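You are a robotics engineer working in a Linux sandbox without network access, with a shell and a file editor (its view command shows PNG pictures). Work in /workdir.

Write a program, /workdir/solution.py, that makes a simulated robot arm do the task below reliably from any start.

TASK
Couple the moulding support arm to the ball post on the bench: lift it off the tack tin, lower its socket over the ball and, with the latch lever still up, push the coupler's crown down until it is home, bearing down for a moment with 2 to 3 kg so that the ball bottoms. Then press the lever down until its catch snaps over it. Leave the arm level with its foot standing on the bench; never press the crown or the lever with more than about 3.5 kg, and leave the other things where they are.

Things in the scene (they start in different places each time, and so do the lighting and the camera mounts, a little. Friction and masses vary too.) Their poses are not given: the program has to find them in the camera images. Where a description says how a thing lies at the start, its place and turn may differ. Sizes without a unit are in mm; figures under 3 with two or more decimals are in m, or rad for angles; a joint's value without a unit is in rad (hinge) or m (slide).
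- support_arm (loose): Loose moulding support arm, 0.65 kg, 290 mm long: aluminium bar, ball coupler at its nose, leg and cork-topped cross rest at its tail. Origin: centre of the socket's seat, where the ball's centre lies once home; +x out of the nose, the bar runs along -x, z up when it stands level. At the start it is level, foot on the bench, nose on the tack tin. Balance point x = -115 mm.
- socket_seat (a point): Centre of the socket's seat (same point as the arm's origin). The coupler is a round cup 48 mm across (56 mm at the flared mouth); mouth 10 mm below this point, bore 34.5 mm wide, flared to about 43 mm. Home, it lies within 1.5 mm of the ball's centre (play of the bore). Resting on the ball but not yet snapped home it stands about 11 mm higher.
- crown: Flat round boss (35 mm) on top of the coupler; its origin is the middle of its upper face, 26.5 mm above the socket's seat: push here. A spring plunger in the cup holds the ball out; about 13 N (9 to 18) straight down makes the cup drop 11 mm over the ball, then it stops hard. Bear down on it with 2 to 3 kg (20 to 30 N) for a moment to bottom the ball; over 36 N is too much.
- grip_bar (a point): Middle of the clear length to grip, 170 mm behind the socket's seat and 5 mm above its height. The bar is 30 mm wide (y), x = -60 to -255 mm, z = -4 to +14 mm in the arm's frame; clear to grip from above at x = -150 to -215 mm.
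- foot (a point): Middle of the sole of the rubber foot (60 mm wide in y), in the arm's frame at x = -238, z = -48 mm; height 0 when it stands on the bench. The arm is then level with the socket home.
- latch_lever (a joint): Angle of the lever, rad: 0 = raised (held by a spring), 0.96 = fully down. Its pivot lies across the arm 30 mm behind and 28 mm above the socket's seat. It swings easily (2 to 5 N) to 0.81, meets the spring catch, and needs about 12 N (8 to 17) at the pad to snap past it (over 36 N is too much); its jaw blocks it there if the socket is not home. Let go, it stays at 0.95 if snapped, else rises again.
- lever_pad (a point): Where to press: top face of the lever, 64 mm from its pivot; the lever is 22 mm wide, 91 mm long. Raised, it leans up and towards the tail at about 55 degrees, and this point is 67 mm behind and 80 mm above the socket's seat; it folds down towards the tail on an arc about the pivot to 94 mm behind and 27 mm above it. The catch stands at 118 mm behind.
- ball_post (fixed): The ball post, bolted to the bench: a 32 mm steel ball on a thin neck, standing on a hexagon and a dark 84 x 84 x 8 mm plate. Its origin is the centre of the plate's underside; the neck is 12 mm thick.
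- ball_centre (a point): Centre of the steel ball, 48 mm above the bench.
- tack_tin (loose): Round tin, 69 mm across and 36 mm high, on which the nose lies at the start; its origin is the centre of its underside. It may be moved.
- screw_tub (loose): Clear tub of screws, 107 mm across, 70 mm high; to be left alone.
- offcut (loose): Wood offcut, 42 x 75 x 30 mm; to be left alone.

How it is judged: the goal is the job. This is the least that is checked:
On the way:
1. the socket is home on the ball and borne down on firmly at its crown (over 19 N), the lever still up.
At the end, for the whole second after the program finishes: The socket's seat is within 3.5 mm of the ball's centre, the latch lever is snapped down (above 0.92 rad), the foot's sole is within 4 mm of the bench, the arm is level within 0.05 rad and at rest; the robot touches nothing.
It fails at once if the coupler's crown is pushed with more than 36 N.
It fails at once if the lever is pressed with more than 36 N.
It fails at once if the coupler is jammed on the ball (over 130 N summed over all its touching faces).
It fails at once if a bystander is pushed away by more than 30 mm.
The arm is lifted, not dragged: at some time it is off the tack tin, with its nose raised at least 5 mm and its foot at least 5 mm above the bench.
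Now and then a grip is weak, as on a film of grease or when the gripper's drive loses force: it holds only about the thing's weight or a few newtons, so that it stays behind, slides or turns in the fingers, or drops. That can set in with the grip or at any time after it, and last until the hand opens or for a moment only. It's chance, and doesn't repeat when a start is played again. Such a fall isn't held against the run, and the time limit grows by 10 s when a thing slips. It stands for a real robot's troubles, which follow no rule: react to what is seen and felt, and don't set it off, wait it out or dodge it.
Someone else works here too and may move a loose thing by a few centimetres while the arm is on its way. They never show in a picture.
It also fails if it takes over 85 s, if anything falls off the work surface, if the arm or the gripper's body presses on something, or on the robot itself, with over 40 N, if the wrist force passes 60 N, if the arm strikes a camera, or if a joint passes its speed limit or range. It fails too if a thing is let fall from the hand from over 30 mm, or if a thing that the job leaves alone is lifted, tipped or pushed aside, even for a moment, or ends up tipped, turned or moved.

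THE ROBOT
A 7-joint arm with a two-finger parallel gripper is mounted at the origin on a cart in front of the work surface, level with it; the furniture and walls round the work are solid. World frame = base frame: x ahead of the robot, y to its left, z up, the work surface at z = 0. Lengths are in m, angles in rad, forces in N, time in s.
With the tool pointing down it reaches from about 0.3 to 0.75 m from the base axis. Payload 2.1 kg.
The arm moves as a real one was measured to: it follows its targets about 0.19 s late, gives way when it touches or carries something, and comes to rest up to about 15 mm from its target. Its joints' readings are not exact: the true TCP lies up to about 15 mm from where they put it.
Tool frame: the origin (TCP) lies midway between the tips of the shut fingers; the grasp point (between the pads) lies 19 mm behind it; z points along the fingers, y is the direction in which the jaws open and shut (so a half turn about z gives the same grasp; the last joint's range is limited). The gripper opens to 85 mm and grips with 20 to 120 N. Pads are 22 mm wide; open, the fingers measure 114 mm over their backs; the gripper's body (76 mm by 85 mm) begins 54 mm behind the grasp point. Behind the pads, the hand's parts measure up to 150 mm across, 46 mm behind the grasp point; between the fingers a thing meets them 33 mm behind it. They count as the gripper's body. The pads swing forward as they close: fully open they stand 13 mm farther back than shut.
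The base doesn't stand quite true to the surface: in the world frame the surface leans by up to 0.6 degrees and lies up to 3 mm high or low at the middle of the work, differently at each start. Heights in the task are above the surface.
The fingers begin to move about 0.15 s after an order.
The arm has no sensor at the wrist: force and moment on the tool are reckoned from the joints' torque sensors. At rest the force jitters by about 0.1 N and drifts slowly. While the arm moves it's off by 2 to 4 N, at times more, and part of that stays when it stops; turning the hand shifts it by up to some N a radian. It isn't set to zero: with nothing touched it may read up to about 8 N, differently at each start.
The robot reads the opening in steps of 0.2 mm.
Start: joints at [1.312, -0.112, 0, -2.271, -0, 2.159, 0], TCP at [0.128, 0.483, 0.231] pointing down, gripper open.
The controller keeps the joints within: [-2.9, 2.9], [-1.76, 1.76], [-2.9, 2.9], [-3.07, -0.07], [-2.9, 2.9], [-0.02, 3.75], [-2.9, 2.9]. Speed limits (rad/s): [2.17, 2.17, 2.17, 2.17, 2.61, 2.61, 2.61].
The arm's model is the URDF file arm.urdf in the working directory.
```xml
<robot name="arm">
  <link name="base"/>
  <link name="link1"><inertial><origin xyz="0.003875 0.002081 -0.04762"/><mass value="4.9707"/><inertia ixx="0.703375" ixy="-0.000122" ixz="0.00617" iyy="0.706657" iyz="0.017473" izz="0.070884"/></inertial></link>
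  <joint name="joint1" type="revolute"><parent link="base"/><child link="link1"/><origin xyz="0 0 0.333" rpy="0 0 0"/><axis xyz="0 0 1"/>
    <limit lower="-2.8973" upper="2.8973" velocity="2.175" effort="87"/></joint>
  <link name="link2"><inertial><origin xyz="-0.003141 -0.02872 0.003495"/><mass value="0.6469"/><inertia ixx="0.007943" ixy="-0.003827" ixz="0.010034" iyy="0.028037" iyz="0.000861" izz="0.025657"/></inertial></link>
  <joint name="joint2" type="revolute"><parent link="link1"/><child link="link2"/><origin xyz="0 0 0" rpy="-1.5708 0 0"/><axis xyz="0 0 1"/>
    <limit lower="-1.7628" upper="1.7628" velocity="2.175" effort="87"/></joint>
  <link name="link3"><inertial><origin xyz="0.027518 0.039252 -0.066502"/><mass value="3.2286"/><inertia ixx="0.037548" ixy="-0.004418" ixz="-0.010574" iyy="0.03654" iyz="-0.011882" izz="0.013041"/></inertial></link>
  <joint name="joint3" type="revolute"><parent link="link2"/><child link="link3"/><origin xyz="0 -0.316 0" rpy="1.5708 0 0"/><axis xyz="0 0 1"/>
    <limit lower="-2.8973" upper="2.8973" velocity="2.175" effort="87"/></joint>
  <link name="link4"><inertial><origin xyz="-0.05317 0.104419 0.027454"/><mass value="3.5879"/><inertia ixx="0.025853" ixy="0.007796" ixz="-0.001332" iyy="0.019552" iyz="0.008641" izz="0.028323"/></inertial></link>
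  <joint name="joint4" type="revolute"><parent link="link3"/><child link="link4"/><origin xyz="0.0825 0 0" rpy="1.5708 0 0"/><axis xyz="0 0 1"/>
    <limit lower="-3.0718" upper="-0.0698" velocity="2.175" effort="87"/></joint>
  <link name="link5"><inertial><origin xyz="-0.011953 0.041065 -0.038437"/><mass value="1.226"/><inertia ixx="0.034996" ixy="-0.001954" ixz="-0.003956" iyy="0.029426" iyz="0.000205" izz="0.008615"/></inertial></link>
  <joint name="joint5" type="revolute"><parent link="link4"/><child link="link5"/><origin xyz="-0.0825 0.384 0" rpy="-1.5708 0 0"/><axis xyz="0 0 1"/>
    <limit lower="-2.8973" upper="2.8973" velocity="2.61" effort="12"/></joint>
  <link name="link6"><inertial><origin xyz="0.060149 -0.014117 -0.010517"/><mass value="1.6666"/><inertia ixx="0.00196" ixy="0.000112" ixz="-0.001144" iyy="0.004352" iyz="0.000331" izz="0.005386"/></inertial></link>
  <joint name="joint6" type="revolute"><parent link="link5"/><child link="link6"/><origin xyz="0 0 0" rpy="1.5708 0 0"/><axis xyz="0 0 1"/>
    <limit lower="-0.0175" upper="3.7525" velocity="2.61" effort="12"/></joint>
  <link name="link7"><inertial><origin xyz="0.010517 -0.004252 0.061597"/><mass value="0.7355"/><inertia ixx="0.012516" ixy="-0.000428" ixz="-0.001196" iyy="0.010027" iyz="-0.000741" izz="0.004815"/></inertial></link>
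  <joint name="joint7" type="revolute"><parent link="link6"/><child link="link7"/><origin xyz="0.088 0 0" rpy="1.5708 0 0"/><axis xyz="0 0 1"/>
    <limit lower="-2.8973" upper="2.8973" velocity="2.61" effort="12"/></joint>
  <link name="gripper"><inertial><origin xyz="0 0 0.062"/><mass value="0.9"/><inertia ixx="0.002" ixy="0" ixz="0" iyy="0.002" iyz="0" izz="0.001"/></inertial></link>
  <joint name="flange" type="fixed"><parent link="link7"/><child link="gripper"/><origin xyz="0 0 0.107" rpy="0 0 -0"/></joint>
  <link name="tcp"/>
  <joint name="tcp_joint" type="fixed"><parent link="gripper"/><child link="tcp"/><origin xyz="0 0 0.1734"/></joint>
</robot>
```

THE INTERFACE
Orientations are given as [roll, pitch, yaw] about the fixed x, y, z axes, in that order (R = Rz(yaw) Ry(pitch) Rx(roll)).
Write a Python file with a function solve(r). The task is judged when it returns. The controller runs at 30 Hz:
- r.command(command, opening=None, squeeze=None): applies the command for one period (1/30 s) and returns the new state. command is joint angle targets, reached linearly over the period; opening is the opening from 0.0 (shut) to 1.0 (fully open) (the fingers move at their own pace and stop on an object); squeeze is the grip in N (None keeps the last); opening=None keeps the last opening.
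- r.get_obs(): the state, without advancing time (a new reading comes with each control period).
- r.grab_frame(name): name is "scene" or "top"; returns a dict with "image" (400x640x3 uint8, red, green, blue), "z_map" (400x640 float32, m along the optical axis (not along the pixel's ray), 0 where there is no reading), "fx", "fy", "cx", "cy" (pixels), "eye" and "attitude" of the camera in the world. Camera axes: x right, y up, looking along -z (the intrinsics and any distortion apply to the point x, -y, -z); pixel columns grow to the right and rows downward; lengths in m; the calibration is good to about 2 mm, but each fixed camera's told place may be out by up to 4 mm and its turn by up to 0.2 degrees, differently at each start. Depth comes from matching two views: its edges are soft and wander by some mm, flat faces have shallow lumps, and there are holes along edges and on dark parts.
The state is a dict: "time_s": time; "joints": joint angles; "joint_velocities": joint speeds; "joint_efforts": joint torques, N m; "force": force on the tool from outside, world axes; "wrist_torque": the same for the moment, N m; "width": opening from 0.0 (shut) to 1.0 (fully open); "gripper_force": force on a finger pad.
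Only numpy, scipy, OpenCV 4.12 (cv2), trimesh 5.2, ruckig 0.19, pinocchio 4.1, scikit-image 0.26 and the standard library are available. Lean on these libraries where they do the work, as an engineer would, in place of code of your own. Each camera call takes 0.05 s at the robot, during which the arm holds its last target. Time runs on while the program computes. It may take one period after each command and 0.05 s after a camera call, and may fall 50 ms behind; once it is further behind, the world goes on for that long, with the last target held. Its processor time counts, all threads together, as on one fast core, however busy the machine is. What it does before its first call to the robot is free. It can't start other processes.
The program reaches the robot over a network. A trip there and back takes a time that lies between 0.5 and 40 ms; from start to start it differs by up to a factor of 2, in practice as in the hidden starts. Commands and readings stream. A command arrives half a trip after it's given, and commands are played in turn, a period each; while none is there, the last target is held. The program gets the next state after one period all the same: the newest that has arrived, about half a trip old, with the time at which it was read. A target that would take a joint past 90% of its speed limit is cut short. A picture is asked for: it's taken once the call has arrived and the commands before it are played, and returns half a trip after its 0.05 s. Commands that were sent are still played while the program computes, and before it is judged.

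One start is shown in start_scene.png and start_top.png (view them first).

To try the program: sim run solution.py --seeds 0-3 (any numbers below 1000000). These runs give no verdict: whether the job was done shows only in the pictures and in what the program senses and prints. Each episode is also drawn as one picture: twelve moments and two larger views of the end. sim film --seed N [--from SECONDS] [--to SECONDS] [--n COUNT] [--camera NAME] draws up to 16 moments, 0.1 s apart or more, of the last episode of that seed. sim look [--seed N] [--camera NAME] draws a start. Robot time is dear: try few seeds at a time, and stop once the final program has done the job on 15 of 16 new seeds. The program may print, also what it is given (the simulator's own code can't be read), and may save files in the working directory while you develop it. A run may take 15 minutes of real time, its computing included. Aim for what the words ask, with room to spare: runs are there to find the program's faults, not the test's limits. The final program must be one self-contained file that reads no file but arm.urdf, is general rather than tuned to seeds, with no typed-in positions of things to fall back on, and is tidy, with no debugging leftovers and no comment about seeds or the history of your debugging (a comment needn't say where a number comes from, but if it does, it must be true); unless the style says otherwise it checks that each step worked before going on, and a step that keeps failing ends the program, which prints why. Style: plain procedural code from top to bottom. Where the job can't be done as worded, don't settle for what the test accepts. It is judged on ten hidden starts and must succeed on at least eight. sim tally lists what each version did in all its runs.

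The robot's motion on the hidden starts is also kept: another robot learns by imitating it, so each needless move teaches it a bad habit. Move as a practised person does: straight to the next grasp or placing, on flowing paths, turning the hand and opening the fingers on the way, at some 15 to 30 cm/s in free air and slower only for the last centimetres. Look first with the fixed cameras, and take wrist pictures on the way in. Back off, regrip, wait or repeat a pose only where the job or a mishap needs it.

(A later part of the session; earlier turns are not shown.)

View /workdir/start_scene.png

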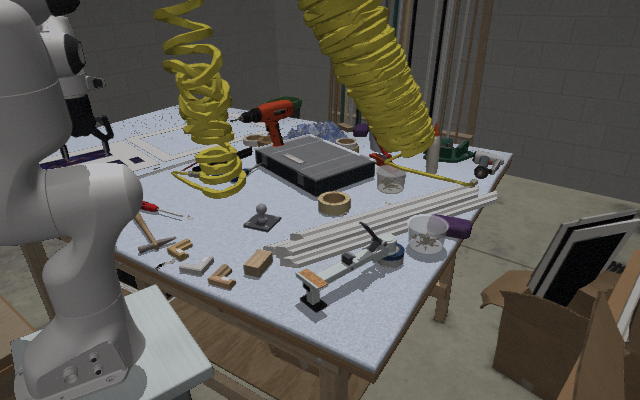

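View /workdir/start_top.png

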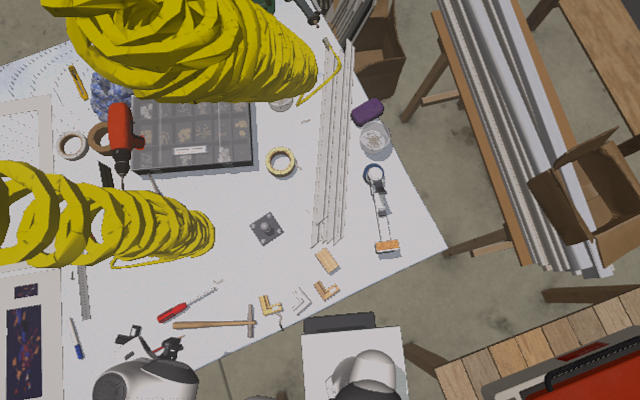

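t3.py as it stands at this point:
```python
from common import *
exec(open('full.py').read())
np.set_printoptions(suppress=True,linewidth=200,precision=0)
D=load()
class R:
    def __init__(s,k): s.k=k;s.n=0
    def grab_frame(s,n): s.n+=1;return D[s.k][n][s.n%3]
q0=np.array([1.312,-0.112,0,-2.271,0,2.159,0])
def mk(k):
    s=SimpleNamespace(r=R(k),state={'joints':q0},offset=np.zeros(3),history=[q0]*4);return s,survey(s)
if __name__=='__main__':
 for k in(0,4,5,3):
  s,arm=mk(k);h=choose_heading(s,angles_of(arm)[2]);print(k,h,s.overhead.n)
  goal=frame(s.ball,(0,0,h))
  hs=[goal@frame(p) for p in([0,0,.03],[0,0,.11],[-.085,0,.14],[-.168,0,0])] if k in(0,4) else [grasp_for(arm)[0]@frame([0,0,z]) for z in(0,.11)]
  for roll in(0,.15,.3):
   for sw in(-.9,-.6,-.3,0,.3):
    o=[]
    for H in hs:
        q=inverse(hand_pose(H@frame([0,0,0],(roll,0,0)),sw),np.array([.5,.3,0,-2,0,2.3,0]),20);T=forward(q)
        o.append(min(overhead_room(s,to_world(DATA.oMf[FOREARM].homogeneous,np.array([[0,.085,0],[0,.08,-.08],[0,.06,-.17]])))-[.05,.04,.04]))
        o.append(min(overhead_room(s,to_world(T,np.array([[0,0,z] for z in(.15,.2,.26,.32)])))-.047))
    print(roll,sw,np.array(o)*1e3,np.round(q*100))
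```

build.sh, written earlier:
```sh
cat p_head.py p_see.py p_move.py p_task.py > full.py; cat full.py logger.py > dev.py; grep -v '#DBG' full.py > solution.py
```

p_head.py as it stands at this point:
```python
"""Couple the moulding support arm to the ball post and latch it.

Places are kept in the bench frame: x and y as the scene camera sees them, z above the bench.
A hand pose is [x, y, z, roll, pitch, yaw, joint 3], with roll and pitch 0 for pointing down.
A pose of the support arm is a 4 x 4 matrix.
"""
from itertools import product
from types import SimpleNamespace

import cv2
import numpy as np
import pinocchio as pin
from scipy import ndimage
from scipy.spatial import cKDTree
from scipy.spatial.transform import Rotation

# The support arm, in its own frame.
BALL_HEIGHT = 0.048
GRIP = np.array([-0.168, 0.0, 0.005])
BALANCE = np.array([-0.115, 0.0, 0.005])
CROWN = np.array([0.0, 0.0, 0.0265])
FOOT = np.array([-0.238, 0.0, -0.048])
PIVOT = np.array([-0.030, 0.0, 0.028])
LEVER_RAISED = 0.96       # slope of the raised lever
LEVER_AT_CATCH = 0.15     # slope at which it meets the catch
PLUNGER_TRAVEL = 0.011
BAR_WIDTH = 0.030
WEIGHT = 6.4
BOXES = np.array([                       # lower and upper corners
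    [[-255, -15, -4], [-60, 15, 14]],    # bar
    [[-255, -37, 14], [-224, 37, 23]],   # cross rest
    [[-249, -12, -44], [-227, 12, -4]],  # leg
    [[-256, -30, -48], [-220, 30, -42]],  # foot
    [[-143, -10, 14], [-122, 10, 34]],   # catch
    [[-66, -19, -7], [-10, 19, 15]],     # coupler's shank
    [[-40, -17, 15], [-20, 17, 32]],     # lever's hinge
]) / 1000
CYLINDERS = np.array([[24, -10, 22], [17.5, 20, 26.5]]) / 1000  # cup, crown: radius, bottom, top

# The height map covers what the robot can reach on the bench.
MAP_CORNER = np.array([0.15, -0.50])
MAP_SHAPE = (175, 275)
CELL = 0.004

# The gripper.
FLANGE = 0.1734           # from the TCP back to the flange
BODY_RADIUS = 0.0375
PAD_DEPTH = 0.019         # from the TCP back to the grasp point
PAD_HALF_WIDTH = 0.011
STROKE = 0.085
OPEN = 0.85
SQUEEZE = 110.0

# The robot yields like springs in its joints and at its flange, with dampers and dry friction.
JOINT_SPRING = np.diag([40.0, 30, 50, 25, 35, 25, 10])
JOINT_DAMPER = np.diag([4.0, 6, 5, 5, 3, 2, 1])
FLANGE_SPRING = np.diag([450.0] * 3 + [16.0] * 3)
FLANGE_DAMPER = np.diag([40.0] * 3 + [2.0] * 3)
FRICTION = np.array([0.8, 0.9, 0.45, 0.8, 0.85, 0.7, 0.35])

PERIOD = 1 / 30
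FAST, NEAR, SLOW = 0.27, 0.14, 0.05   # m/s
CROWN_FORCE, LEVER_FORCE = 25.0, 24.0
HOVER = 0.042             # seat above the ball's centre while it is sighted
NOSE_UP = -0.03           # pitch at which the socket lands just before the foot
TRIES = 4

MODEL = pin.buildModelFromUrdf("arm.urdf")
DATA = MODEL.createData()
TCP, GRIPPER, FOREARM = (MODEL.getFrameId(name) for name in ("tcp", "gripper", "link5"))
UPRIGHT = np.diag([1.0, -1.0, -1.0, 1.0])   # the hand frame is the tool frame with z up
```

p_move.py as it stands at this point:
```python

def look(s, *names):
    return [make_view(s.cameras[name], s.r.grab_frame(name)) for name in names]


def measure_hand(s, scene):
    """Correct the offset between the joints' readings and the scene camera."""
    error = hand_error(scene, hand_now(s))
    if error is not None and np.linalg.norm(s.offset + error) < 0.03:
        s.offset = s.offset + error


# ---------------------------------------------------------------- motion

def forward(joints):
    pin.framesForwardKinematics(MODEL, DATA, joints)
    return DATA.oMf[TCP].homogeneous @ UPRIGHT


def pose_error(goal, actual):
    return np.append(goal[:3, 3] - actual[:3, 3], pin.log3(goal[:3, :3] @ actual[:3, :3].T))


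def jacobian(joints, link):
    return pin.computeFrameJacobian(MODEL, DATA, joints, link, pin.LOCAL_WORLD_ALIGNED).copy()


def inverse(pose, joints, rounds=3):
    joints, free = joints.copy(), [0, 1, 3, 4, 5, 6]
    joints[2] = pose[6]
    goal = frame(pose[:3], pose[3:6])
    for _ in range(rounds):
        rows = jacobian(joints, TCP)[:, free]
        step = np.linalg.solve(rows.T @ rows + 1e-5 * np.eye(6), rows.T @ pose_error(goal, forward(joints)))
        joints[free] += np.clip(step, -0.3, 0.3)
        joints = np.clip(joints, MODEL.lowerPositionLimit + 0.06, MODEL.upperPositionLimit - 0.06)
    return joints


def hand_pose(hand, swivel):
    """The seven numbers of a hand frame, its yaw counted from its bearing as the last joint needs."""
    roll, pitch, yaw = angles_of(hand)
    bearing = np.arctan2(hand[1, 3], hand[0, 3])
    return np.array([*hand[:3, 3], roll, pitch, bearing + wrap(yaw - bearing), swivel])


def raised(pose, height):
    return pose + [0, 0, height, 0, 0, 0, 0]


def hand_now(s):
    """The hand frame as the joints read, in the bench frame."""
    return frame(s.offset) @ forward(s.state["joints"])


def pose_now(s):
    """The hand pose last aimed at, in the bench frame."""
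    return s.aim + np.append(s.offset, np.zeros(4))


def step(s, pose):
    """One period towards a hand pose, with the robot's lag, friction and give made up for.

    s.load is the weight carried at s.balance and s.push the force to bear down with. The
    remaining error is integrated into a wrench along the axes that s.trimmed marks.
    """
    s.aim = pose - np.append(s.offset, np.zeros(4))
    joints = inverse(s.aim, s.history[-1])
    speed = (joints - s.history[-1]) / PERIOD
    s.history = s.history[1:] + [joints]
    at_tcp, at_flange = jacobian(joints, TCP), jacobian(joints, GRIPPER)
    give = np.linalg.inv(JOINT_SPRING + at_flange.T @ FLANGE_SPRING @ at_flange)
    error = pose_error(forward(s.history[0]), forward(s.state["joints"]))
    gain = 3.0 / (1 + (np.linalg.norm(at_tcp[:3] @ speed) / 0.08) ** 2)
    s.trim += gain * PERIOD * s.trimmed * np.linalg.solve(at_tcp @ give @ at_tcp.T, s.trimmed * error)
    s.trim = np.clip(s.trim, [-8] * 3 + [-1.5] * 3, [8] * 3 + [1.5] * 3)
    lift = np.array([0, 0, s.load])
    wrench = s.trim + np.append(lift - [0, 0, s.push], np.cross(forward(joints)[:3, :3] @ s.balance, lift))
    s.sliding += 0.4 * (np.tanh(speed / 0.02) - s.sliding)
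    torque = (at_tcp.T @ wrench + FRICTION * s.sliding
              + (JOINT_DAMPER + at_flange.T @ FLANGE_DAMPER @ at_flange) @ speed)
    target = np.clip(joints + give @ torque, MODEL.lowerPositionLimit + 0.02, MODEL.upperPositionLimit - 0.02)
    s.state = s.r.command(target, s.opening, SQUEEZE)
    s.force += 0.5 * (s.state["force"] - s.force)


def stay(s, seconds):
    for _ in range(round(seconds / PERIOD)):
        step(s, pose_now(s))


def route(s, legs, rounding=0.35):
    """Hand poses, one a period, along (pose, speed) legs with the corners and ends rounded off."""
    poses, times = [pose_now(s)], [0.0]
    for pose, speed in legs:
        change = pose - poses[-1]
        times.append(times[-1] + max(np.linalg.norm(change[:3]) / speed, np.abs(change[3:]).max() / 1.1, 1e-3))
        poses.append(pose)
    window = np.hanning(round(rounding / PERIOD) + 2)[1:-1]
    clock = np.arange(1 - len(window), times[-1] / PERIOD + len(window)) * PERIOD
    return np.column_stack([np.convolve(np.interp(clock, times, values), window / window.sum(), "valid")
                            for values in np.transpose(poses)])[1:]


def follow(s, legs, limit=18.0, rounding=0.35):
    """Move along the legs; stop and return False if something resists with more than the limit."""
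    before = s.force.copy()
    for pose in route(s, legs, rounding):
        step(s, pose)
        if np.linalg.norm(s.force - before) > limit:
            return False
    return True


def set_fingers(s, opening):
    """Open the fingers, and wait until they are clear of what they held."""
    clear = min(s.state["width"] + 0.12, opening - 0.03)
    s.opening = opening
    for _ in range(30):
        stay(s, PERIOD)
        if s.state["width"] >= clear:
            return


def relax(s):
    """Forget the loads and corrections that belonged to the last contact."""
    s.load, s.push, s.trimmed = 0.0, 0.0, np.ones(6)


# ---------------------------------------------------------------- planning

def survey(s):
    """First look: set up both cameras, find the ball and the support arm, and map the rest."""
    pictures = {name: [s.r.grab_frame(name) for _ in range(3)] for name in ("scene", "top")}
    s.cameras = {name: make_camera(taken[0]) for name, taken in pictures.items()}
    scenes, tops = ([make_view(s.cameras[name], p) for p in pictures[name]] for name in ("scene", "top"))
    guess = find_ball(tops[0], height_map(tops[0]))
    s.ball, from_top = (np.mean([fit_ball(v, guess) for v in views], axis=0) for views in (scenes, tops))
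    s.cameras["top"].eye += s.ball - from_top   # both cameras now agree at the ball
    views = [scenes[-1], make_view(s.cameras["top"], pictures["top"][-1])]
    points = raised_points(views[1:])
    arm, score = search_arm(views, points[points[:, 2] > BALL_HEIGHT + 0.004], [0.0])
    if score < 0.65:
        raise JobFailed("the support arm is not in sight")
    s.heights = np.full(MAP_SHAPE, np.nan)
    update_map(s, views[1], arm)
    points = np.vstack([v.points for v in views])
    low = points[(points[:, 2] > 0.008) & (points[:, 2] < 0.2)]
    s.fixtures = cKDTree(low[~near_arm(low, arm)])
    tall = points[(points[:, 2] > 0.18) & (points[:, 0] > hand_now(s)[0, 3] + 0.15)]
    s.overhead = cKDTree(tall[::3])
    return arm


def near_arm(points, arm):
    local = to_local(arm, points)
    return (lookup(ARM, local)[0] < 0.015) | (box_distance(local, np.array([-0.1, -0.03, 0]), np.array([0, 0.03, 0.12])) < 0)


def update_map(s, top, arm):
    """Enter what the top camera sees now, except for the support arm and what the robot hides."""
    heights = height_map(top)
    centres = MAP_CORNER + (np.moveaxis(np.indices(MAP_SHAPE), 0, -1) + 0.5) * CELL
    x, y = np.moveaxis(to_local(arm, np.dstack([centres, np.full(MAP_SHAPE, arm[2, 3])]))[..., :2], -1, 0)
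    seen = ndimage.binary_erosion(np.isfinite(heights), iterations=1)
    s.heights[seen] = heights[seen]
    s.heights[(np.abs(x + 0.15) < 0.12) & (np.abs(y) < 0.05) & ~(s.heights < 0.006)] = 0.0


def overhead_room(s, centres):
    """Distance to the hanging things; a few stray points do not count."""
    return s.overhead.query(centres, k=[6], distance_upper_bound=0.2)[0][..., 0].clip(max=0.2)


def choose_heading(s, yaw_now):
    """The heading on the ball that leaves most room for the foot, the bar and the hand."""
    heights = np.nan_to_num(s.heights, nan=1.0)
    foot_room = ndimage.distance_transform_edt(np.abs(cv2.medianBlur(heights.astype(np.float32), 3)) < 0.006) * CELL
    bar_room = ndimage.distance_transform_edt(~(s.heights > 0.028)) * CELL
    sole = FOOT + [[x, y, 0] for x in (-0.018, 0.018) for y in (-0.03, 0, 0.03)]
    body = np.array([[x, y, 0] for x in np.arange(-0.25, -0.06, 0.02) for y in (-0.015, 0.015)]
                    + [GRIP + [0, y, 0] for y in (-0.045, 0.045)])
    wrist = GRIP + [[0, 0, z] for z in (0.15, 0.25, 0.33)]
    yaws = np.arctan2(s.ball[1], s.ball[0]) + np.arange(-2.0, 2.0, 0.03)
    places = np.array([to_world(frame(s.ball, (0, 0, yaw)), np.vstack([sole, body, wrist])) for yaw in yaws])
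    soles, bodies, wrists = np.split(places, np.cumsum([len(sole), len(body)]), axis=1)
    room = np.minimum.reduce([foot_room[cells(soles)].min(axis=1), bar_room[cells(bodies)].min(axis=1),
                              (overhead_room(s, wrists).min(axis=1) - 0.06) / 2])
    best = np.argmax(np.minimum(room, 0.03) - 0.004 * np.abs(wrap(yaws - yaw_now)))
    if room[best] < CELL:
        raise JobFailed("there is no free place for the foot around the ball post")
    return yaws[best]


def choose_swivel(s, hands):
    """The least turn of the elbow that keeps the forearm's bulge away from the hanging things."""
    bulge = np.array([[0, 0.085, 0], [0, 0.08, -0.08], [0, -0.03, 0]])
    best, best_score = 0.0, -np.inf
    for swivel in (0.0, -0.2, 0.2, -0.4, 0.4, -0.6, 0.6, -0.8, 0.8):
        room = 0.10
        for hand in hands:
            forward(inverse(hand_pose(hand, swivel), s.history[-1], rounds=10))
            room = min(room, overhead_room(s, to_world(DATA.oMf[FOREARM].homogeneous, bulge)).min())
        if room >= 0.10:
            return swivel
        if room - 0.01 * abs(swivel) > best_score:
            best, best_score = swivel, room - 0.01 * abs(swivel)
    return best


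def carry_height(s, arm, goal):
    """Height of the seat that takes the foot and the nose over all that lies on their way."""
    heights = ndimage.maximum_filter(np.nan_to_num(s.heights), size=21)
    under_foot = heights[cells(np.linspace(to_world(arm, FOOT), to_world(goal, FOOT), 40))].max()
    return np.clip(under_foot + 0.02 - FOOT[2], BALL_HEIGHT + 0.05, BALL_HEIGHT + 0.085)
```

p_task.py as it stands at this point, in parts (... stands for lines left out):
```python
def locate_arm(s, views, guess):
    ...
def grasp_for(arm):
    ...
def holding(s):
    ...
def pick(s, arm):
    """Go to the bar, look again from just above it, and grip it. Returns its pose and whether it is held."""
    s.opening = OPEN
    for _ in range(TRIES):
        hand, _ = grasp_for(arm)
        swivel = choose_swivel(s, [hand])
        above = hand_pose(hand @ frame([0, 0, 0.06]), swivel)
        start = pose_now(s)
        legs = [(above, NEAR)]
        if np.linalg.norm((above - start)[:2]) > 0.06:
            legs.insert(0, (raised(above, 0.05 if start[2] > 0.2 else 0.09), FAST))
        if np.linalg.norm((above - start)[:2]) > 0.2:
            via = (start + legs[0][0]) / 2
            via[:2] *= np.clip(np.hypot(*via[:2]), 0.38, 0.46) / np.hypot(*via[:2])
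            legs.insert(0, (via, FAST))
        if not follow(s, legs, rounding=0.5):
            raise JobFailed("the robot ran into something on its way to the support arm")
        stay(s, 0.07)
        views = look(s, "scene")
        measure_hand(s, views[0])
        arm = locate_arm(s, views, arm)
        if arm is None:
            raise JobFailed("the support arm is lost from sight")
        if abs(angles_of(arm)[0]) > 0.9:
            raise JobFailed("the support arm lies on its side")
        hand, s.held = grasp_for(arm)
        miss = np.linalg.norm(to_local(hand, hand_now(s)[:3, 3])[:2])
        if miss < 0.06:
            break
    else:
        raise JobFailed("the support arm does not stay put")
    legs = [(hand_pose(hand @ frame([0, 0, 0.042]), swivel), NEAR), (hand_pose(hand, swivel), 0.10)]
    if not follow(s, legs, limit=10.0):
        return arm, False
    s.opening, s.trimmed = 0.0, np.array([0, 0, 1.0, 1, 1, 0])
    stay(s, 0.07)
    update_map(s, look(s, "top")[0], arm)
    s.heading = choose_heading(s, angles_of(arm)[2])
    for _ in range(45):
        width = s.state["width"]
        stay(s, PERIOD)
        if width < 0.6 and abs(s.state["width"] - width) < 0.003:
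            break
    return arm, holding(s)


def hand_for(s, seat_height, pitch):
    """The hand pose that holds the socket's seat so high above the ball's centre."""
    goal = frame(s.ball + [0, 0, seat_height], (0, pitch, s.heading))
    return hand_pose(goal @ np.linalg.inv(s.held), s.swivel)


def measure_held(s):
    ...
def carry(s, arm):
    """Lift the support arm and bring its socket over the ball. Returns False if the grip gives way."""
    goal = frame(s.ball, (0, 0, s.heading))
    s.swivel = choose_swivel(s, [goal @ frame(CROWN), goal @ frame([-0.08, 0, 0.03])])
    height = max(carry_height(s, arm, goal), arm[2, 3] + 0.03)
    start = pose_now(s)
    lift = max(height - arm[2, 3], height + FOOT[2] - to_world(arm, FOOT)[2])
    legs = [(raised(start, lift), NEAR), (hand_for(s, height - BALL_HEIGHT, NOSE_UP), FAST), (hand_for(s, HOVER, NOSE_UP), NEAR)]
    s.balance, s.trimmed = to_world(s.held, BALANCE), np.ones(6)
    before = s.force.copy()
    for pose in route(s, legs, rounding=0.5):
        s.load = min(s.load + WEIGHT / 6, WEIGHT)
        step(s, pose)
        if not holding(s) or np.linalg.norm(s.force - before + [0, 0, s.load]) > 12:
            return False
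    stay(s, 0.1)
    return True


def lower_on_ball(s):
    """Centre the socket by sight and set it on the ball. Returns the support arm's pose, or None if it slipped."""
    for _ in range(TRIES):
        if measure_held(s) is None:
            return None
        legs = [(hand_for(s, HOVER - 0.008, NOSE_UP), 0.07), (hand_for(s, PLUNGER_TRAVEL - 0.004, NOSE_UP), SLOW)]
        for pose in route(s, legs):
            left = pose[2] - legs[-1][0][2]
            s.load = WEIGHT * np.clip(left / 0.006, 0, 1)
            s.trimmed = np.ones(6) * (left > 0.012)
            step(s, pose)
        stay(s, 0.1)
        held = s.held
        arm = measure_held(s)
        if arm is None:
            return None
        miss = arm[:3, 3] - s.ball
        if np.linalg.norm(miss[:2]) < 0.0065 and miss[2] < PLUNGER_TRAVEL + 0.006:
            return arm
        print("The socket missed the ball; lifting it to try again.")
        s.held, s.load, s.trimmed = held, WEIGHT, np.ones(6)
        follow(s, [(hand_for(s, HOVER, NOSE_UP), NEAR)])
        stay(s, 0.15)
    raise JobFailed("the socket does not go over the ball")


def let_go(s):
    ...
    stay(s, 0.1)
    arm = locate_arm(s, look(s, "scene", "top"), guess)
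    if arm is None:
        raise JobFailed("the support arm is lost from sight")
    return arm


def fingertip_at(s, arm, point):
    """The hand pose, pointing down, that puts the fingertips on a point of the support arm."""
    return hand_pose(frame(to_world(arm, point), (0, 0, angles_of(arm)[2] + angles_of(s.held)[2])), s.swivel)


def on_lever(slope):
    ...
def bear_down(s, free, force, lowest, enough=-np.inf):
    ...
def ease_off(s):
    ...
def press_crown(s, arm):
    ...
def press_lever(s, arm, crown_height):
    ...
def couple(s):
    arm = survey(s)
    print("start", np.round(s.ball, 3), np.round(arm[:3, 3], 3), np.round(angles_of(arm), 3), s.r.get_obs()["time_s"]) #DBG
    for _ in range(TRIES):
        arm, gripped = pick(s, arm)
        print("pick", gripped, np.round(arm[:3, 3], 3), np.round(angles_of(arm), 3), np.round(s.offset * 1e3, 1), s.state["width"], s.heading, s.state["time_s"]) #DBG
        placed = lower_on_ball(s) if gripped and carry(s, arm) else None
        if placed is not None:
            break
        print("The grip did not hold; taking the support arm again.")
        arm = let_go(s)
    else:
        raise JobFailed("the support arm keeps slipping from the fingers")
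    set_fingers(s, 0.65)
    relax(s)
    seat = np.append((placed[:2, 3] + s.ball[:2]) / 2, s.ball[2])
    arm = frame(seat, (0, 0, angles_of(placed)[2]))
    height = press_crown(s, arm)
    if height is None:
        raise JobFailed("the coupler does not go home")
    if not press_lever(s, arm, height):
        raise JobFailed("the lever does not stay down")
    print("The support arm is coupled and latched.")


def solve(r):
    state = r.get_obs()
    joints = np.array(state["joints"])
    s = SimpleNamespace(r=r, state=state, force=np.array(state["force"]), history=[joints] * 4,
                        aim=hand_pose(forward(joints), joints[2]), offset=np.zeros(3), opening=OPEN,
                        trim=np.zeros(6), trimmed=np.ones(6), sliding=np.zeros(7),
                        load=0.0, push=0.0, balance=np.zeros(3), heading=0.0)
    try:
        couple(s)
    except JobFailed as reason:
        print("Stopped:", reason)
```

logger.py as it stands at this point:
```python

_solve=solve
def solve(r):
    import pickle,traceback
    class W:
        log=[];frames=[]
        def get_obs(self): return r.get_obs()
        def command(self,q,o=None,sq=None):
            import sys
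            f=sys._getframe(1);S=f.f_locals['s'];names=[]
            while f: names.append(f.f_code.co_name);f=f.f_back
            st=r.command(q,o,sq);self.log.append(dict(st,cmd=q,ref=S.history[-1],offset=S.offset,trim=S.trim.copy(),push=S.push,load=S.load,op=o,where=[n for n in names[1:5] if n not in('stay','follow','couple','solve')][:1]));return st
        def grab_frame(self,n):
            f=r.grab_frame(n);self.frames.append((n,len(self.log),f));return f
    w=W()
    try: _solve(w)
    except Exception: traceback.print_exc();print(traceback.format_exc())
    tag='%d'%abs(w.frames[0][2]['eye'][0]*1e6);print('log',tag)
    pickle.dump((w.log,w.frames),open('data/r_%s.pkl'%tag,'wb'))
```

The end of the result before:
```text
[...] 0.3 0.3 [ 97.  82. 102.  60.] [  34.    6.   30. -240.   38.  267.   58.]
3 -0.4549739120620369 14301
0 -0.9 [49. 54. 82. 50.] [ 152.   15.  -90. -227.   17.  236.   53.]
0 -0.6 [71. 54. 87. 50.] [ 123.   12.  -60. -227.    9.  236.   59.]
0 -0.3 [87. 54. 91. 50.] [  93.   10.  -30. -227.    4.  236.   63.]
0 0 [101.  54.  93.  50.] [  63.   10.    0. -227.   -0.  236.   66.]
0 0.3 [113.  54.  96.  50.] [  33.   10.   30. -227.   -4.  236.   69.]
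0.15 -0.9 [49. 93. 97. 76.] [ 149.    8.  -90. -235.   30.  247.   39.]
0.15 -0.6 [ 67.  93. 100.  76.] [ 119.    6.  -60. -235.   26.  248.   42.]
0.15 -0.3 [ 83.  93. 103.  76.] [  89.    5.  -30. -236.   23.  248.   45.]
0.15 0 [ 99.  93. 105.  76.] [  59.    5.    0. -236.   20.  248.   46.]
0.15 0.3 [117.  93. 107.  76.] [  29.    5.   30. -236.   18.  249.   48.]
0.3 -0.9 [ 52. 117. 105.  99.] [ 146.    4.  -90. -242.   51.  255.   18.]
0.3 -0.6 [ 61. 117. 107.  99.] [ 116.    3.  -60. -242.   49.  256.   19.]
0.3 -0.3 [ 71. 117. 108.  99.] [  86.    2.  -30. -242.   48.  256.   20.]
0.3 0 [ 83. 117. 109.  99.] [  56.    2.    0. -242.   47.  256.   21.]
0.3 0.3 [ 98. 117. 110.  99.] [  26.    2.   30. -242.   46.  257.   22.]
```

```bash
cd /workdir; cat > t4.py <<'E'
from t3 import *
for k in(0,):
  s,arm=mk(k)
  for ball in ([.607,.381,.048],[.56,.36,.048]):
   goal=frame(ball,(0,0,.8))
   hs=[goal@frame(p) for p in([0,0,.03],[0,0,.11],[-.085,0,.14],[-.168,0,0])]
   for roll,pitch in((0,0),(.2,0),(.35,0),(.2,-.2),(0,-.3),(.2,.2)):
    for sw in(0,.6,.9,1.2,1.5):
     o=[]
     for H in hs:
        q=inverse(hand_pose(H@frame([0,0,0],(roll,pitch,0)),sw),np.array([.5,.3,0,-2,0,2.3,0]),20);T=forward(q)
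        o.append(min(overhead_room(s,to_world(DATA.oMf[FOREARM].homogeneous,np.array([[0,.085,0],[0,.08,-.08],[0,.06,-.17]])))-[.05,.04,.04]))
        o.append(min(overhead_room(s,to_world(T,np.array([[0,0,z] for z in(.15,.2,.26,.32)])))-.047))
        if len(o)==2:qq=q
     print(roll,pitch,sw,np.array(o)*1e3,np.round(qq*100))
E
OMP_NUM_THREADS=1 python t4.py
```

```text
0 0 0 [-39.  42. -44.  43.  26.  50.  86.  97.] [  56.   72.    0. -148.   -0.  220.  -24.]
0 0 0.6 [-10.  42. -22.  43.  42.  50. 116.  97.] [  11.   82.   60. -146.  -51.  212.    3.]
0 0 0.9 [  5.  42.  -8.  43.  53.  50. 135.  97.] [  -8.   96.   90. -144.  -79.  202.   15.]
0 0 1.2 [ 17.  42.   4.  43.  69.  50. 150.  97.] [ -22.  118.  120. -141. -111.  184.   26.]
0 0 1.5 [ 23.  42. -27.  43.  85.  50. 150.  95.] [ -28.  145.  150. -140. -144.  162.   31.]
0.2 0 0 [-10.  87.  -4.  70.  42.  69.  75. 137.] [  50.   77.    0. -139.   22.  208.  -42.]
0.2 0 0.6 [ 14.  87.  13.  70.  58.  69. 106. 137.] [   6.   87.   60. -138.  -29.  207.  -15.]
0.2 0 0.9 [ 28.  87.  25.  70.  71.  69. 131. 137.] [ -12.  101.   90. -136.  -59.  200.   -1.]
0.2 0 1.2 [ 42.  87.  39.  70.  90.  69. 150. 137.] [ -24.  122.  120. -134.  -93.  185.   12.]
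0.2 0 1.5 [ 51.  87. -30.  70. 111.  69. 150.  96.] [ -30.  148.  150. -131. -126.  166.   20.]
0.35 0 0 [ 27.  74.  36.  38.  66.  43.  91. 153.] [  45.   83.    0. -129.   36.  197.  -51.]
0.35 0 0.6 [ 42.  74.  48.  38.  80.  43. 115. 153.] [   4.   93.   60. -130.  -15.  200.  -27.]
0.35 0 0.9 [ 55.  74.  59.  38.  92.  43. 139. 153.] [ -13.  106.   90. -128.  -46.  195.  -12.]
0.35 0 1.2 [ 68.  74.  71.  38. 111.  43. 150. 153.] [ -25.  127.  120. -126.  -79.  183.    1.]
0.35 0 1.5 [ 78.  74. -12.  38. 133.  43. 150. 100.] [ -30.  150.  150. -123. -114.  166.   11.]
0.2 -0.2 0 [  2.  83.   2.  73.  63.  90.  94. 153.] [  50.   64.    0. -167.   37.  240.  -59.]
0.2 -0.2 0.6 [ 35.  83.  26.  73.  76.  90. 127. 153.] [  -2.   74.   60. -167.  -20.  243.  -25.]
0.2 -0.2 0.9 [ 57.  83.  44.  73.  88.  90. 150. 153.] [ -25.   90.   90. -165.  -57.  235.   -4.]
0.2 -0.2 1.2 [ 78.  83.  66.  73. 111.  90. 150. 153.] [ -41.  117.  120. -161.  -98.  216.   15.]
0.2 -0.2 1.5 [150.  59. -17.  73.  29.  90. 150. 153.] [ -70.   30.  150. -253.    0.  290.  -60.]
0 -0.3 0 [ -7.  48.  -7.  42.  70.  74. 109. 148.] [  55.   56.    0. -186.   17.  271.  -40.]
0 -0.3 0.6 [ 46.  48.  29.  42.  85.  74. 150. 148.] [  -2.   67.   60. -184.  -54.  265.    7.]
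0 -0.3 0.9 [ 68.  48.  50.  42.  97.  74. 150. 148.] [ -27.   84.   90. -180.  -92.  251.   28.]
0 -0.3 1.2 [ 82.  48.  70.  42. 119.  74. 150. 147.] [ -45.  111.  120. -177. -128.  227.   41.]
0 -0.3 1.5 [116. -24. -43.  42.  15.  74. 150.  71.] [ -70.  -11.  150. -226.   25.  290.  -60.]
0.2 0.2 0 [ -5.  93.   6.  78.  21.  58.  48. 115.] [ 51. 101.   0. -94.  14. 169. -30.]
0.2 0.2 0.6 [  4.  93.  12.  78.  39.  58.  77. 115.] [ 21. 109.  60. -93. -37. 167. -11.]
0.2 0.2 0.9 [ 12.  93.  17.  78.  50.  58.  97. 115.] [  9. 120.  90. -91. -65. 160.  -3.]
0.2 0.2 1.2 [ 19.  93.  23.  78.  65.  58. 121. 115.] [  2. 133. 120. -89. -94. 150.   5.]
0.2 0.2 1.5 [ 23.  93.  26.  78.  80.  58. 139. 115.] [  -1.  149.  150.  -87. -125.  139.    9.]
0 0 0 [-16.  21. -19.  22.  62.  62. 130. 118.] [  57.   56.    0. -175.   -0.  231.  -23.]
0 0 0.6 [ 15.  21.   1.  22.  73.  62. 150. 118.] [   5.   66.   60. -173.  -46.  225.    5.]
0 0 0.9 [ 31.  21.  14.  22.  82.  62. 150. 118.] [ -18.   81.   90. -170.  -74.  214.   20.]
0 0 1.2 [ 45.  21.  29.  22.  95.  62. 150. 118.] [ -35.  106.  120. -167. -106.  194.   33.]
0 0 1.5 [ 53.  21. -30.  22. 118.  62. 150. 153.] [ -42.  141.  150. -165. -142.  165.   41.]
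0.2 0 0 [ -4.  66.  -3.  55.  66.  85. 105. 153.] [  51.   60.    0. -167.   24.  220.  -44.]
0.2 0 0.6 [ 26.  66.  18.  55.  77.  85. 131. 153.] [   0.   70.   60. -167.  -23.  221.  -16.]
0.2 0 0.9 [ 47.  66.  34.  55.  87.  85. 150. 153.] [ -22.   85.   90. -165.  -53.  213.    1.]
0.2 0 1.2 [ 67.  66.  53.  55. 105.  85. 150. 153.] [ -39.  111.  120. -162.  -89.  197.   18.]
0.2 0 1.5 [150.  33. -32.  55.  16.  85. 150. 153.] [ -69.   30.  150. -245.    0.  287.  -26.]
0.35 0 0 [ 23.  87.  26.  58.  79.  83. 109. 153.] [  46.   65.    0. -159.   38.  209.  -56.]
0.35 0 0.6 [ 46.  87.  43.  58.  92.  83. 132. 153.] [  -3.   75.   60. -161.   -8.  214.  -29.]
0.35 0 0.9 [ 65.  87.  57.  58. 102.  83. 150. 153.] [ -25.   90.   90. -159.  -39.  209.  -12.]
0.35 0 1.2 [ 85.  87.  77.  58. 121.  83. 150. 153.] [ -41.  116.  120. -156.  -76.  195.    7.]
0.35 0 1.5 [101.  87. -14.  58. 150.  83. 150. 150.] [ -48.  149.  150. -153. -114.  172.   21.]
0.2 -0.2 0 [ 16.  72.  17.  62.  92. 103. 123. 153.] [  51.   50.    0. -190.   42.  249.  -63.]
0.2 -0.2 0.6 [ 51.  72.  39.  62.  99. 103. 147. 153.] [  -6.   59.   60. -191.  -11.  253.  -29.]
0.2 -0.2 0.9 [ 77.  72.  57.  62. 106. 103. 150. 153.] [ -32.   76.   90. -189.  -50.  247.   -5.]
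0.2 -0.2 1.2 [104.  72.  84.  62. 119. 103. 150. 153.] [ -53.  106.  120. -185.  -95.  227.   20.]
0.2 -0.2 1.5 [111.  13. -17.  62. 150. 103. 123.  66.] [ -59.   19.  150. -232.   60.  272.  -60.]
0 -0.3 0 [ 32.  51.  31.  41. 113.  90. 140. 153.] [  57.   44.    0. -207.   20.  280.  -41.]
0 -0.3 0.6 [ 83.  51.  60.  41. 115.  90. 150. 153.] [  -6.   54.   60. -205.  -51.  275.    8.]
0 -0.3 0.9 [105.  51.  79.  41. 117.  90. 150. 153.] [ -33.   70.   90. -201.  -90.  262.   32.]
0 -0.3 1.2 [119.  51. 102.  41. 122.  90. 150. 150.] [ -55.   99.  120. -197. -127.  236.   49.]
0 -0.3 1.5 [131.  22. -27.  41.  46.  90. 141.  85.] [ -54.   11.  150. -231.   60.  276.  -60.]
0.2 0.2 0 [-19.  65. -17.  55.  36.  68.  73. 122.] [  52.   77.    0. -137.   14.  188.  -32.]
0.2 0.2 0.6 [  4.  65.   1.  55.  52.  68. 100. 122.] [   9.   86.   60. -136.  -31.  186.   -8.]
0.2 0.2 0.9 [ 18.  65.  13.  55.  64.  68. 120. 122.] [  -8.  100.   90. -134.  -58.  178.    4.]
0.2 0.2 1.2 [ 31.  65.  26.  55.  80.  68. 147. 122.] [ -21.  121.  120. -131.  -88.  165.   17.]
0.2 0.2 1.5 [ 41.  65. -20.  55. 101.  68. 150. 122.] [ -26.  146.  150. -129. -120.  146.   25.]
```

```bash
cd /workdir; python - <<'E'
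import re
def sub(fn,a,b):
    s=open(fn).read();assert a in s,(fn,a);open(fn,'w').write(s.replace(a,b))
def between(fn,a,b,new):
    s=open(fn).read();i=s.index(a);j=s.index(b,i) if b else len(s);open(fn,'w').write(s[:i]+new+s[j:])
between('p_head.py','JOINT_SPRING','PERIOD','''JOINT_SPRING = np.diag([30.0, 22, 37, 19, 26, 19, 7.5])
JOINT_DAMPER = np.diag([3.9, 5.8, 4.8, 4.8, 2.9, 1.9, 1.0])
FLANGE_SPRING = np.diag([410.0] * 3 + [18.0] * 3)
FLANGE_DAMPER = np.diag([43.0] * 3 + [2.6] * 3)
FRICTION = np.array([0.75, 0.95, 0.35, 0.55, 0.65, 0.55, 0.33])
ROTOR_INERTIA = 0.04 * np.eye(7)

# Spheres (centre, radius) that stand for the forearm's bulge and for the hand and wrist.
FOREARM_SPHERES = np.array([[0, 0.085, 0, 0.05], [0, 0.08, -0.08, 0.04], [0, 0.06, -0.17, 0.04]])
HAND_SPHERES = np.array([[0, 0, z, 0.047] for z in (0.14, 0.2, 0.26, 0.32)]
                        + [[0, y, 0.07, 0.018] for y in (-0.048, 0.048)])

''')
sub('p_head.py','OPEN = 0.85','OPEN = 0.7')
sub('p_head.py','PAD_HALF_WIDTH = 0.011','TIP_HALF_SIZE = (0.011, 0.006)   # of the shut fingertips')
sub('p_head.py','0.27, 0.14, 0.05','0.27, 0.14, 0.035')
sub('p_move.py','''    speed = (joints - s.history[-1]) / PERIOD
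    s.history = s.history[1:] + [joints]
''','''    s.history = s.history[1:] + [joints]
    before, joints, after = s.history[-3:]
    speed = (after - before) / (2 * PERIOD)
    acceleration = np.clip((after - 2 * joints + before) / PERIOD ** 2, -6, 6)
''')
sub('p_move.py',"s.sliding += 0.4 * (np.tanh(speed / 0.02) - s.sliding)","s.sliding += 0.6 * (np.tanh(speed / 0.015) - s.sliding)")
sub('p_move.py',"at_flange) @ speed)\n","at_flange) @ speed\n              + (pin.crba(MODEL, DATA, joints) + ROTOR_INERTIA) @ acceleration)\n")
sub('p_task.py','[joints] * 4','[joints] * 5')
sub('p_move.py','''    tall = points[(points[:, 2] > 0.18) & (points[:, 0] > hand_now(s)[0, 3] + 0.15)]
    s.overhead = cKDTree(tall[::3])''','''    tall = points[(points[:, 2] > 0.095) & (points[:, 0] > hand_now(s)[0, 3] + 0.15)]
    s.overhead = cKDTree(tall[~near_arm(tall, arm)][::2])''')
between('p_move.py','def near_arm','def update_map','''def near_arm(points, arm):
    local = to_local(arm, points)
    return (lookup(ARM, local)[0] < 0.015) | (box_distance(local, *LEVER_SPACE) < 0.03)


''')
sub('p_head.py','CYLINDERS =','LEVER_SPACE = np.array([[-105, -20, 50], [-40, 20, 110]]) / 1000   # only a raised lever is in here\nCYLINDERS =')
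between('p_move.py','def overhead_room','def choose_heading','''def overhead_room(s, pose, spheres):
    """Gap between spheres on a frame and the tall things; a few stray points do not count."""
    distance = s.overhead.query(to_world(pose, spheres[:, :3]), k=[5], distance_upper_bound=0.12)[0][:, 0]
    return np.min(np.minimum(distance, 0.12) - spheres[:, 3])


''')
between('p_move.py','    wrist = GRIP','    best = np.argmax','''    yaws = np.arctan2(s.ball[1], s.ball[0]) + np.arange(-2.0, 2.0, 0.03)
    arms = [frame(s.ball, (0, 0, yaw)) for yaw in yaws]
    room = np.array([min(foot_room[cells(to_world(arm, sole))].min(), bar_room[cells(to_world(arm, body))].min(),
                         overhead_room(s, arm @ frame(GRIP), HAND_SPHERES) / 2) for arm in arms])
''')
between('p_move.py','def choose_swivel','def carry_height','''def choose_posture(s, hands, rolls, pitches, wanted):
    """The plainest (elbow swivel, hand lean) that keeps the robot so far from the tall things at all the hand frames."""
    postures = sorted(product((0.0, 0.35, -0.35, 0.7, -0.7), rolls, pitches),
                      key=lambda p: abs(p[0]) + 4 * abs(p[1]) + 3 * abs(p[2]))
    best, best_room = None, -np.inf
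    for swivel, roll, pitch in postures:
        lean, room, joints = frame([0, 0, 0], (roll, pitch, 0)), np.inf, s.history[-1]
        for hand in hands:
            joints = inverse(hand_pose(hand @ lean, swivel), joints, rounds=7)
            room = min(room, overhead_room(s, forward(joints), HAND_SPHERES),
                       overhead_room(s, DATA.oMf[FOREARM].homogeneous, FOREARM_SPHERES))
            if room < best_room:
                break
        if room > best_room + 0.003:
            best, best_room = (swivel, lean), room
        if room >= wanted:
            break
    print("posture", best[0], angles_of(best[1]), best_room) #DBG
    return best


''')
sub('p_task.py','''        swivel = choose_swivel(s, [hand])
        above = hand_pose(hand @ frame([0, 0, 0.06]), swivel)''','''        swivel, lean = choose_posture(s, [hand, hand @ frame([0, 0, 0.1])], (0, 0.06, -0.06, 0.12, -0.12), [0], 0.022)
        above = hand_pose(hand @ lean @ frame([0, 0, 0.06]), swivel)''')
sub('p_task.py','''        miss = np.linalg.norm(to_local(hand, hand_now(s)[:3, 3])[:2])
        if miss < 0.06:''','''        hand = hand @ frame([0, 0, PAD_DEPTH]) @ lean @ frame([0, 0, -PAD_DEPTH])
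        if np.linalg.norm(to_local(hand, hand_now(s)[:3, 3])[:2]) < 0.06:''')
sub('p_task.py','''    s.heading = choose_heading(s, angles_of(arm)[2])
''','''    plan_placing(s, arm)
''')
sub('p_task.py','''    s.swivel = choose_swivel(s, [goal @ frame(CROWN), goal @ frame([-0.08, 0, 0.03])])
''','')
sub('p_task.py','def hand_for(','''def plan_placing(s, arm):
    """Choose the heading on the ball, and the robot's posture for working there."""
    s.heading = choose_heading(s, angles_of(arm)[2])
    stations = [frame(s.ball, (0, 0, s.heading)) @ frame(p) for p in (CROWN, [0, 0, 0.11], [-0.085, 0, 0.14])]
    s.swivel, s.lean = choose_posture(s, stations, (0, 0.12, -0.12, 0.24, -0.24), (0, -0.2), 0.035)


def hand_for(''')
sub('p_task.py','''        legs = [(hand_for(s, HOVER - 0.008, NOSE_UP), 0.07), (hand_for(s, PLUNGER_TRAVEL - 0.004, NOSE_UP), SLOW)]''','''        legs = [(hand_for(s, HOVER - 0.010, NOSE_UP), 0.06), (hand_for(s, PLUNGER_TRAVEL - 0.003, NOSE_UP), SLOW)]''')
sub('p_task.py','''        miss = arm[:3, 3] - s.ball
        if np.linalg.norm(miss[:2]) < 0.0065 and miss[2] < PLUNGER_TRAVEL + 0.006:
''','''        if on_ball(s, arm):
''')
sub('p_task.py','def lower_on_ball','''def on_ball(s, arm):
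    miss = arm[:3, 3] - s.ball
    return np.linalg.norm(miss[:2]) < 0.007 and -0.008 < miss[2] < PLUNGER_TRAVEL + 0.0065


def lower_on_ball''')
between('p_task.py','def fingertip_at','def solve','''def bring_to_ball(s, arm):
    """Take the support arm to the ball, again after a slip, and let go of it there. Returns its pose."""
    for _ in range(TRIES):
        arm, gripped = pick(s, arm)
        print("pick", gripped, np.round(arm[:3, 3], 3), np.round(angles_of(arm), 3), np.round(s.offset * 1e3, 1), s.state["width"], s.heading, s.state["time_s"]) #DBG
        placed = lower_on_ball(s) if gripped and carry(s, arm) else None
        if placed is not None:
            set_fingers(s, 0.6)
            relax(s)
            return placed
        print("The grip did not hold; taking the support arm again.")
        arm = let_go(s)
        if on_ball(s, arm):
            return arm
    raise JobFailed("the support arm keeps slipping from the fingers")


def touch(s, arm, point, rear_edge=False):
    """The hand pose that puts the shut fingertips on a point of the support arm.

    They touch with the edge that a lean makes the lowest, or with their rear edge if asked.
    """
    roll, pitch, _ = angles_of(s.lean)
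    edge = np.array([-TIP_HALF_SIZE[0] * (rear_edge or pitch < 0), -TIP_HALF_SIZE[1] * np.sign(roll), 0])
    return hand_pose(arm @ frame(point) @ s.lean @ frame(-edge, (0, 0, angles_of(s.held)[2])), s.swivel)


def bear_down(s, free, force, lowest, enough=-np.inf):
    """Press down with a force, counted from the reading 'free', for a moment.

    Returns the height reached, at once when it is below 'enough', or None if nothing bore the
    force above 'lowest'. The push eases as the fingers sink, so that a snap ends softly.
    """
    borne, height, reached = 0.0, hand_now(s)[2, 3], None
    for _ in range(120):
        felt, last, height = s.force[2] - free, height, hand_now(s)[2, 3]
        borne += PERIOD * (felt > force - 2.0)
        if height < lowest:
            break
        if borne > 0.4 or height < enough:
            print("press", felt, s.push, height) #DBG
            reached = height
            break
        s.push += PERIOD * np.clip(6.0 * (force - felt), -30, 30) - 900 * (last - height)
        s.push = np.clip(s.push, 0, force + 10)
        stay(s, PERIOD)
    while s.push > 0:
        s.push = max(s.push - 6.0, 0.0)
        stay(s, PERIOD)
    return reached


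def press_crown(s, arm):
    """Go over the raised lever to the crown and push the coupler home.

    Returns by how much the crown then stands higher than expected, or None if it is not home.
    """
    start, home = pose_now(s), touch(s, arm, CROWN)
    over = touch(s, arm, np.array([-0.085, 0, 0.145]))
    legs = [(raised(start, over[2] - 0.04 - start[2]), FAST), (over, FAST)] if start[2] < over[2] - 0.04 else []
    legs += [(raised(home, 0.08), FAST), (raised(home, PLUNGER_TRAVEL + 0.012), NEAR), (raised(home, 0.004), SLOW)]
    free = []
    for pose in route(s, legs, rounding=0.4):
        if pose[2] > BALL_HEIGHT + 0.05:
            s.opening = 0.0
        if pose[2] > home[2] + PLUNGER_TRAVEL + 0.002:
            free.append(s.force[2])
        else:
            s.trimmed = np.zeros(6)
        step(s, pose)
    height = bear_down(s, np.mean(free[-6:]), CROWN_FORCE, home[2] - 0.012)
    return height - home[2] if height is not None and height < home[2] + 0.0075 else None


def press_lever(s, arm):
    """Fold the lever along its arc and snap it past the catch. Returns whether it was felt to go down."""
    def on_lever(slope, ahead=0.0):
        return touch(s, arm, PIVOT + LEVER_REACH * np.array([-np.cos(slope), 0, np.sin(slope)]) + [ahead, 0, 0], True)

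    s.trimmed = np.ones(6)
    ready, down = on_lever(LEVER_RAISED, 0.018), on_lever(-0.015)
    legs = [(raised(pose_now(s), 0.02), NEAR), (ready, 0.2)]
    legs += [(on_lever(slope), 0.10) for slope in np.linspace(LEVER_RAISED, 0.3, 6)]
    legs += [(on_lever(LEVER_AT_CATCH - 0.05), SLOW)]
    free = s.force[2]
    for pose in route(s, legs, rounding=0.3):
        if np.linalg.norm((pose - ready)[:3]) < 0.015:
            free, s.trimmed = s.force[2], np.zeros(6)
        step(s, pose)
    height = bear_down(s, free, LEVER_FORCE, down[2] - 0.012, enough=down[2] + 0.002)
    return height is not None and height < down[2] + 0.005


def withdraw(s, arm):
    """Rise clear of the lever and look. Returns the support arm's pose and whether the lever is down."""
    relax(s)
    follow(s, [(raised(pose_now(s), 0.03), 0.2), (touch(s, arm, np.array([-0.03, 0, 0.125])), 0.2)], limit=np.inf)
    stay(s, 0.1)
    views = look(s, "scene")
    measure_hand(s, views[0])
    arm = locate_arm(s, views, arm)
    if arm is None:
        raise JobFailed("the support arm is lost from sight")
    standing = np.sum(box_distance(to_local(arm, raised_points(views, hand_now(s))), *LEVER_SPACE) < 0)
    print("end", standing, np.round((arm[:3, 3] - s.ball) * 1e3, 1), np.round(angles_of(arm), 3)) #DBG
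    return arm, standing < 8


def couple(s):
    arm = survey(s)
    print("start", np.round(s.ball, 3), np.round(arm[:3, 3], 3), np.round(angles_of(arm), 3), s.r.get_obs()["time_s"]) #DBG
    for _ in range(TRIES):
        if not on_ball(s, arm):
            arm = bring_to_ball(s, arm)
        arm = frame([*(arm[:2, 3] + s.ball[:2]) / 2, s.ball[2]], (0, 0, angles_of(arm)[2]))
        high = press_crown(s, arm)
        snapped = high is not None and press_lever(s, frame([0, 0, high]) @ arm)
        arm, lever_down = withdraw(s, arm)
        print("result", high, snapped, lever_down) #DBG
        if high is not None and lever_down and on_ball(s, arm):
            return
        print("The coupler is not home." if high is None else "The lever did not stay down.")
    raise JobFailed("the coupler cannot be pressed home and latched")


''')
sub('p_task.py',"        couple(s)\n","        couple(s)\n        print(\"The support arm is coupled and latched.\")\n")
sub('p_head.py',"PLUNGER_TRAVEL =","LEVER_REACH = 0.070       # how far from its pivot it is pressed\nPLUNGER_TRAVEL =")
sub('logger.py',"    except Exception: traceback.print_exc();print(traceback.format_exc())","    except BaseException: print(traceback.format_exc()[-600:])")
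E
sh build.sh; sim run dev.py --seeds 0,5,7
```

```text
seed 0: ran (19.31 s, 0.17 s of it while the program computed)
  peaks (forces smoothed over 0.04 s; joint_speed as a share of its limit): {'wrist_N': 24.66, 'joint_speed': 0.46}
  printed:
    start [0.609 0.38  0.049] [ 0.641 -0.163  0.046] [-0.     0.009 -0.427] 0.4833
    posture 0.0 [ 0. -0.  0.] 0.06999999999999999
    posture 0.7 [ 2.4000000e-01 -2.0000000e-01  3.5400115e-18] 0.034127009988026646
    pick True [ 0.64  -0.163  0.047] [-0.016  0.002 -0.431] [-5.   4.1 -8.6] 0.3292271662763466 0.5376678851227007 5.2167
    held [-1.  -1.7 36.1] [ 0.055 -0.018  0.552] 0.7891873201191917 [-6.5  0.2 -8.3] [-0.5  4.9 -5.3 41.7 34.8 19.8]
    held [-4.5  1.1  9.3] [ 0.019 -0.044  0.56 ] 0.8040847773903206 [-6.2  2.6 -9.8] [ 0.3 -2.7  6.8 25.9 -7.5 17.7]
    press 25.626321192472183 30.490349922405706 0.07349789896426889
    press 3.7002601152334513 17.96867560206922 0.0755617605329133
    end 0 [-5.2  1.9  1.9] [ 0.078 -0.019  0.561]
    result -0.005554253161513853 True True
    The support arm is coupled and latched.
    log 44389
seed 5: ran (18.18 s, 0.23 s of it while the program computed)
  peaks (forces smoothed over 0.04 s; joint_speed as a share of its limit): {'wrist_N': 25.39, 'joint_speed': 0.52}
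  printed:
    start [ 0.591 -0.169  0.048] [0.595 0.301 0.045] [-0.032  0.013 -0.265] 0.5333
    posture 0.0 [ 0.12 -0.    0.  ] 0.024075177228306818
    posture 0.0 [ 0. -0.  0.] 0.06999999999999999
    pick True [0.594 0.3   0.044] [ 0.01   0.016 -0.27 ] [-8.  -1.7 -5.2] 0.33386416861826695 -0.2683648755182494 4.2
    held [ 5.6  5.6 37.4] [ 0.029  0.001 -0.269] 0.8476932242761192 [-4.1  4.8 -1. ] [ 2.2 -0.3 -7.4 34.8 19.8  3. ]
    held [ 1.   2.2 12.8] [ 0.043 -0.054 -0.258] 0.8386659353383917 [-4.6  4.3  0.2] [  0.4   0.7   2.6  38.5 -27.5   7.1]
    press 26.024451295036943 26.580849565492773 0.07656234465860187
    press 5.700712396696176 17.124364568187097 0.07885157695711512
    end 0 [ 2.1 -1.4  0.1] [-0.009  0.    -0.275]
    result 0.0021297273401290617 True True
    The support arm is coupled and latched.
    log 38435
seed 7: ran (17.76 s, 0.09 s of it while the program computed)
  peaks (forces smoothed over 0.04 s; joint_speed as a share of its limit): {'wrist_N': 27.0, 'joint_speed': 0.43}
  printed:
    start [ 0.529 -0.19   0.049] [0.563 0.247 0.047] [-0.015 -0.002 -0.402] 0.4
    posture 0.0 [ 0. -0.  0.] 0.05396467214198479
    posture 0.0 [ 0. -0.  0.] 0.06999999999999999
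    pick True [0.565 0.247 0.047] [-0.028  0.    -0.396] [-4.3  3.6 -7.1] 0.3315456674473068 -0.6643328301824328 4.1667
    held [-2.1  1.2 44.2] [-0.007 -0.028 -0.672] 0.8718418208581613 [-2.6  5.6 -2.3] [-2.1  0.5 -1.5 -8.5  5.9 -2.7]
    held [ 0.2  2.  11.8] [ 0.009 -0.043 -0.665] 0.8521793317257563 [-6.   7.8 -0.9] [  3.3  -2.2   2.3  -0.3 -11.9  -4.2]
    press 25.815677809762352 26.011191785316704 0.07743980027653272
    press 3.548825635994455 17.802854831593958 0.07880125929054974
    end 0 [-0.8 -0.9 -0.2] [ 0.009 -0.01  -0.677]
    result 0.002305961595897743 True True
    The support arm is coupled and latched.
    log 60732
seed 0 drawn, picture: /workdir/pics/film_15_0.png
seed 5 drawn, picture: /workdir/pics/film_15_5.png
seed 7 drawn, picture: /workdir/pics/film_15_7.png
3 run
```

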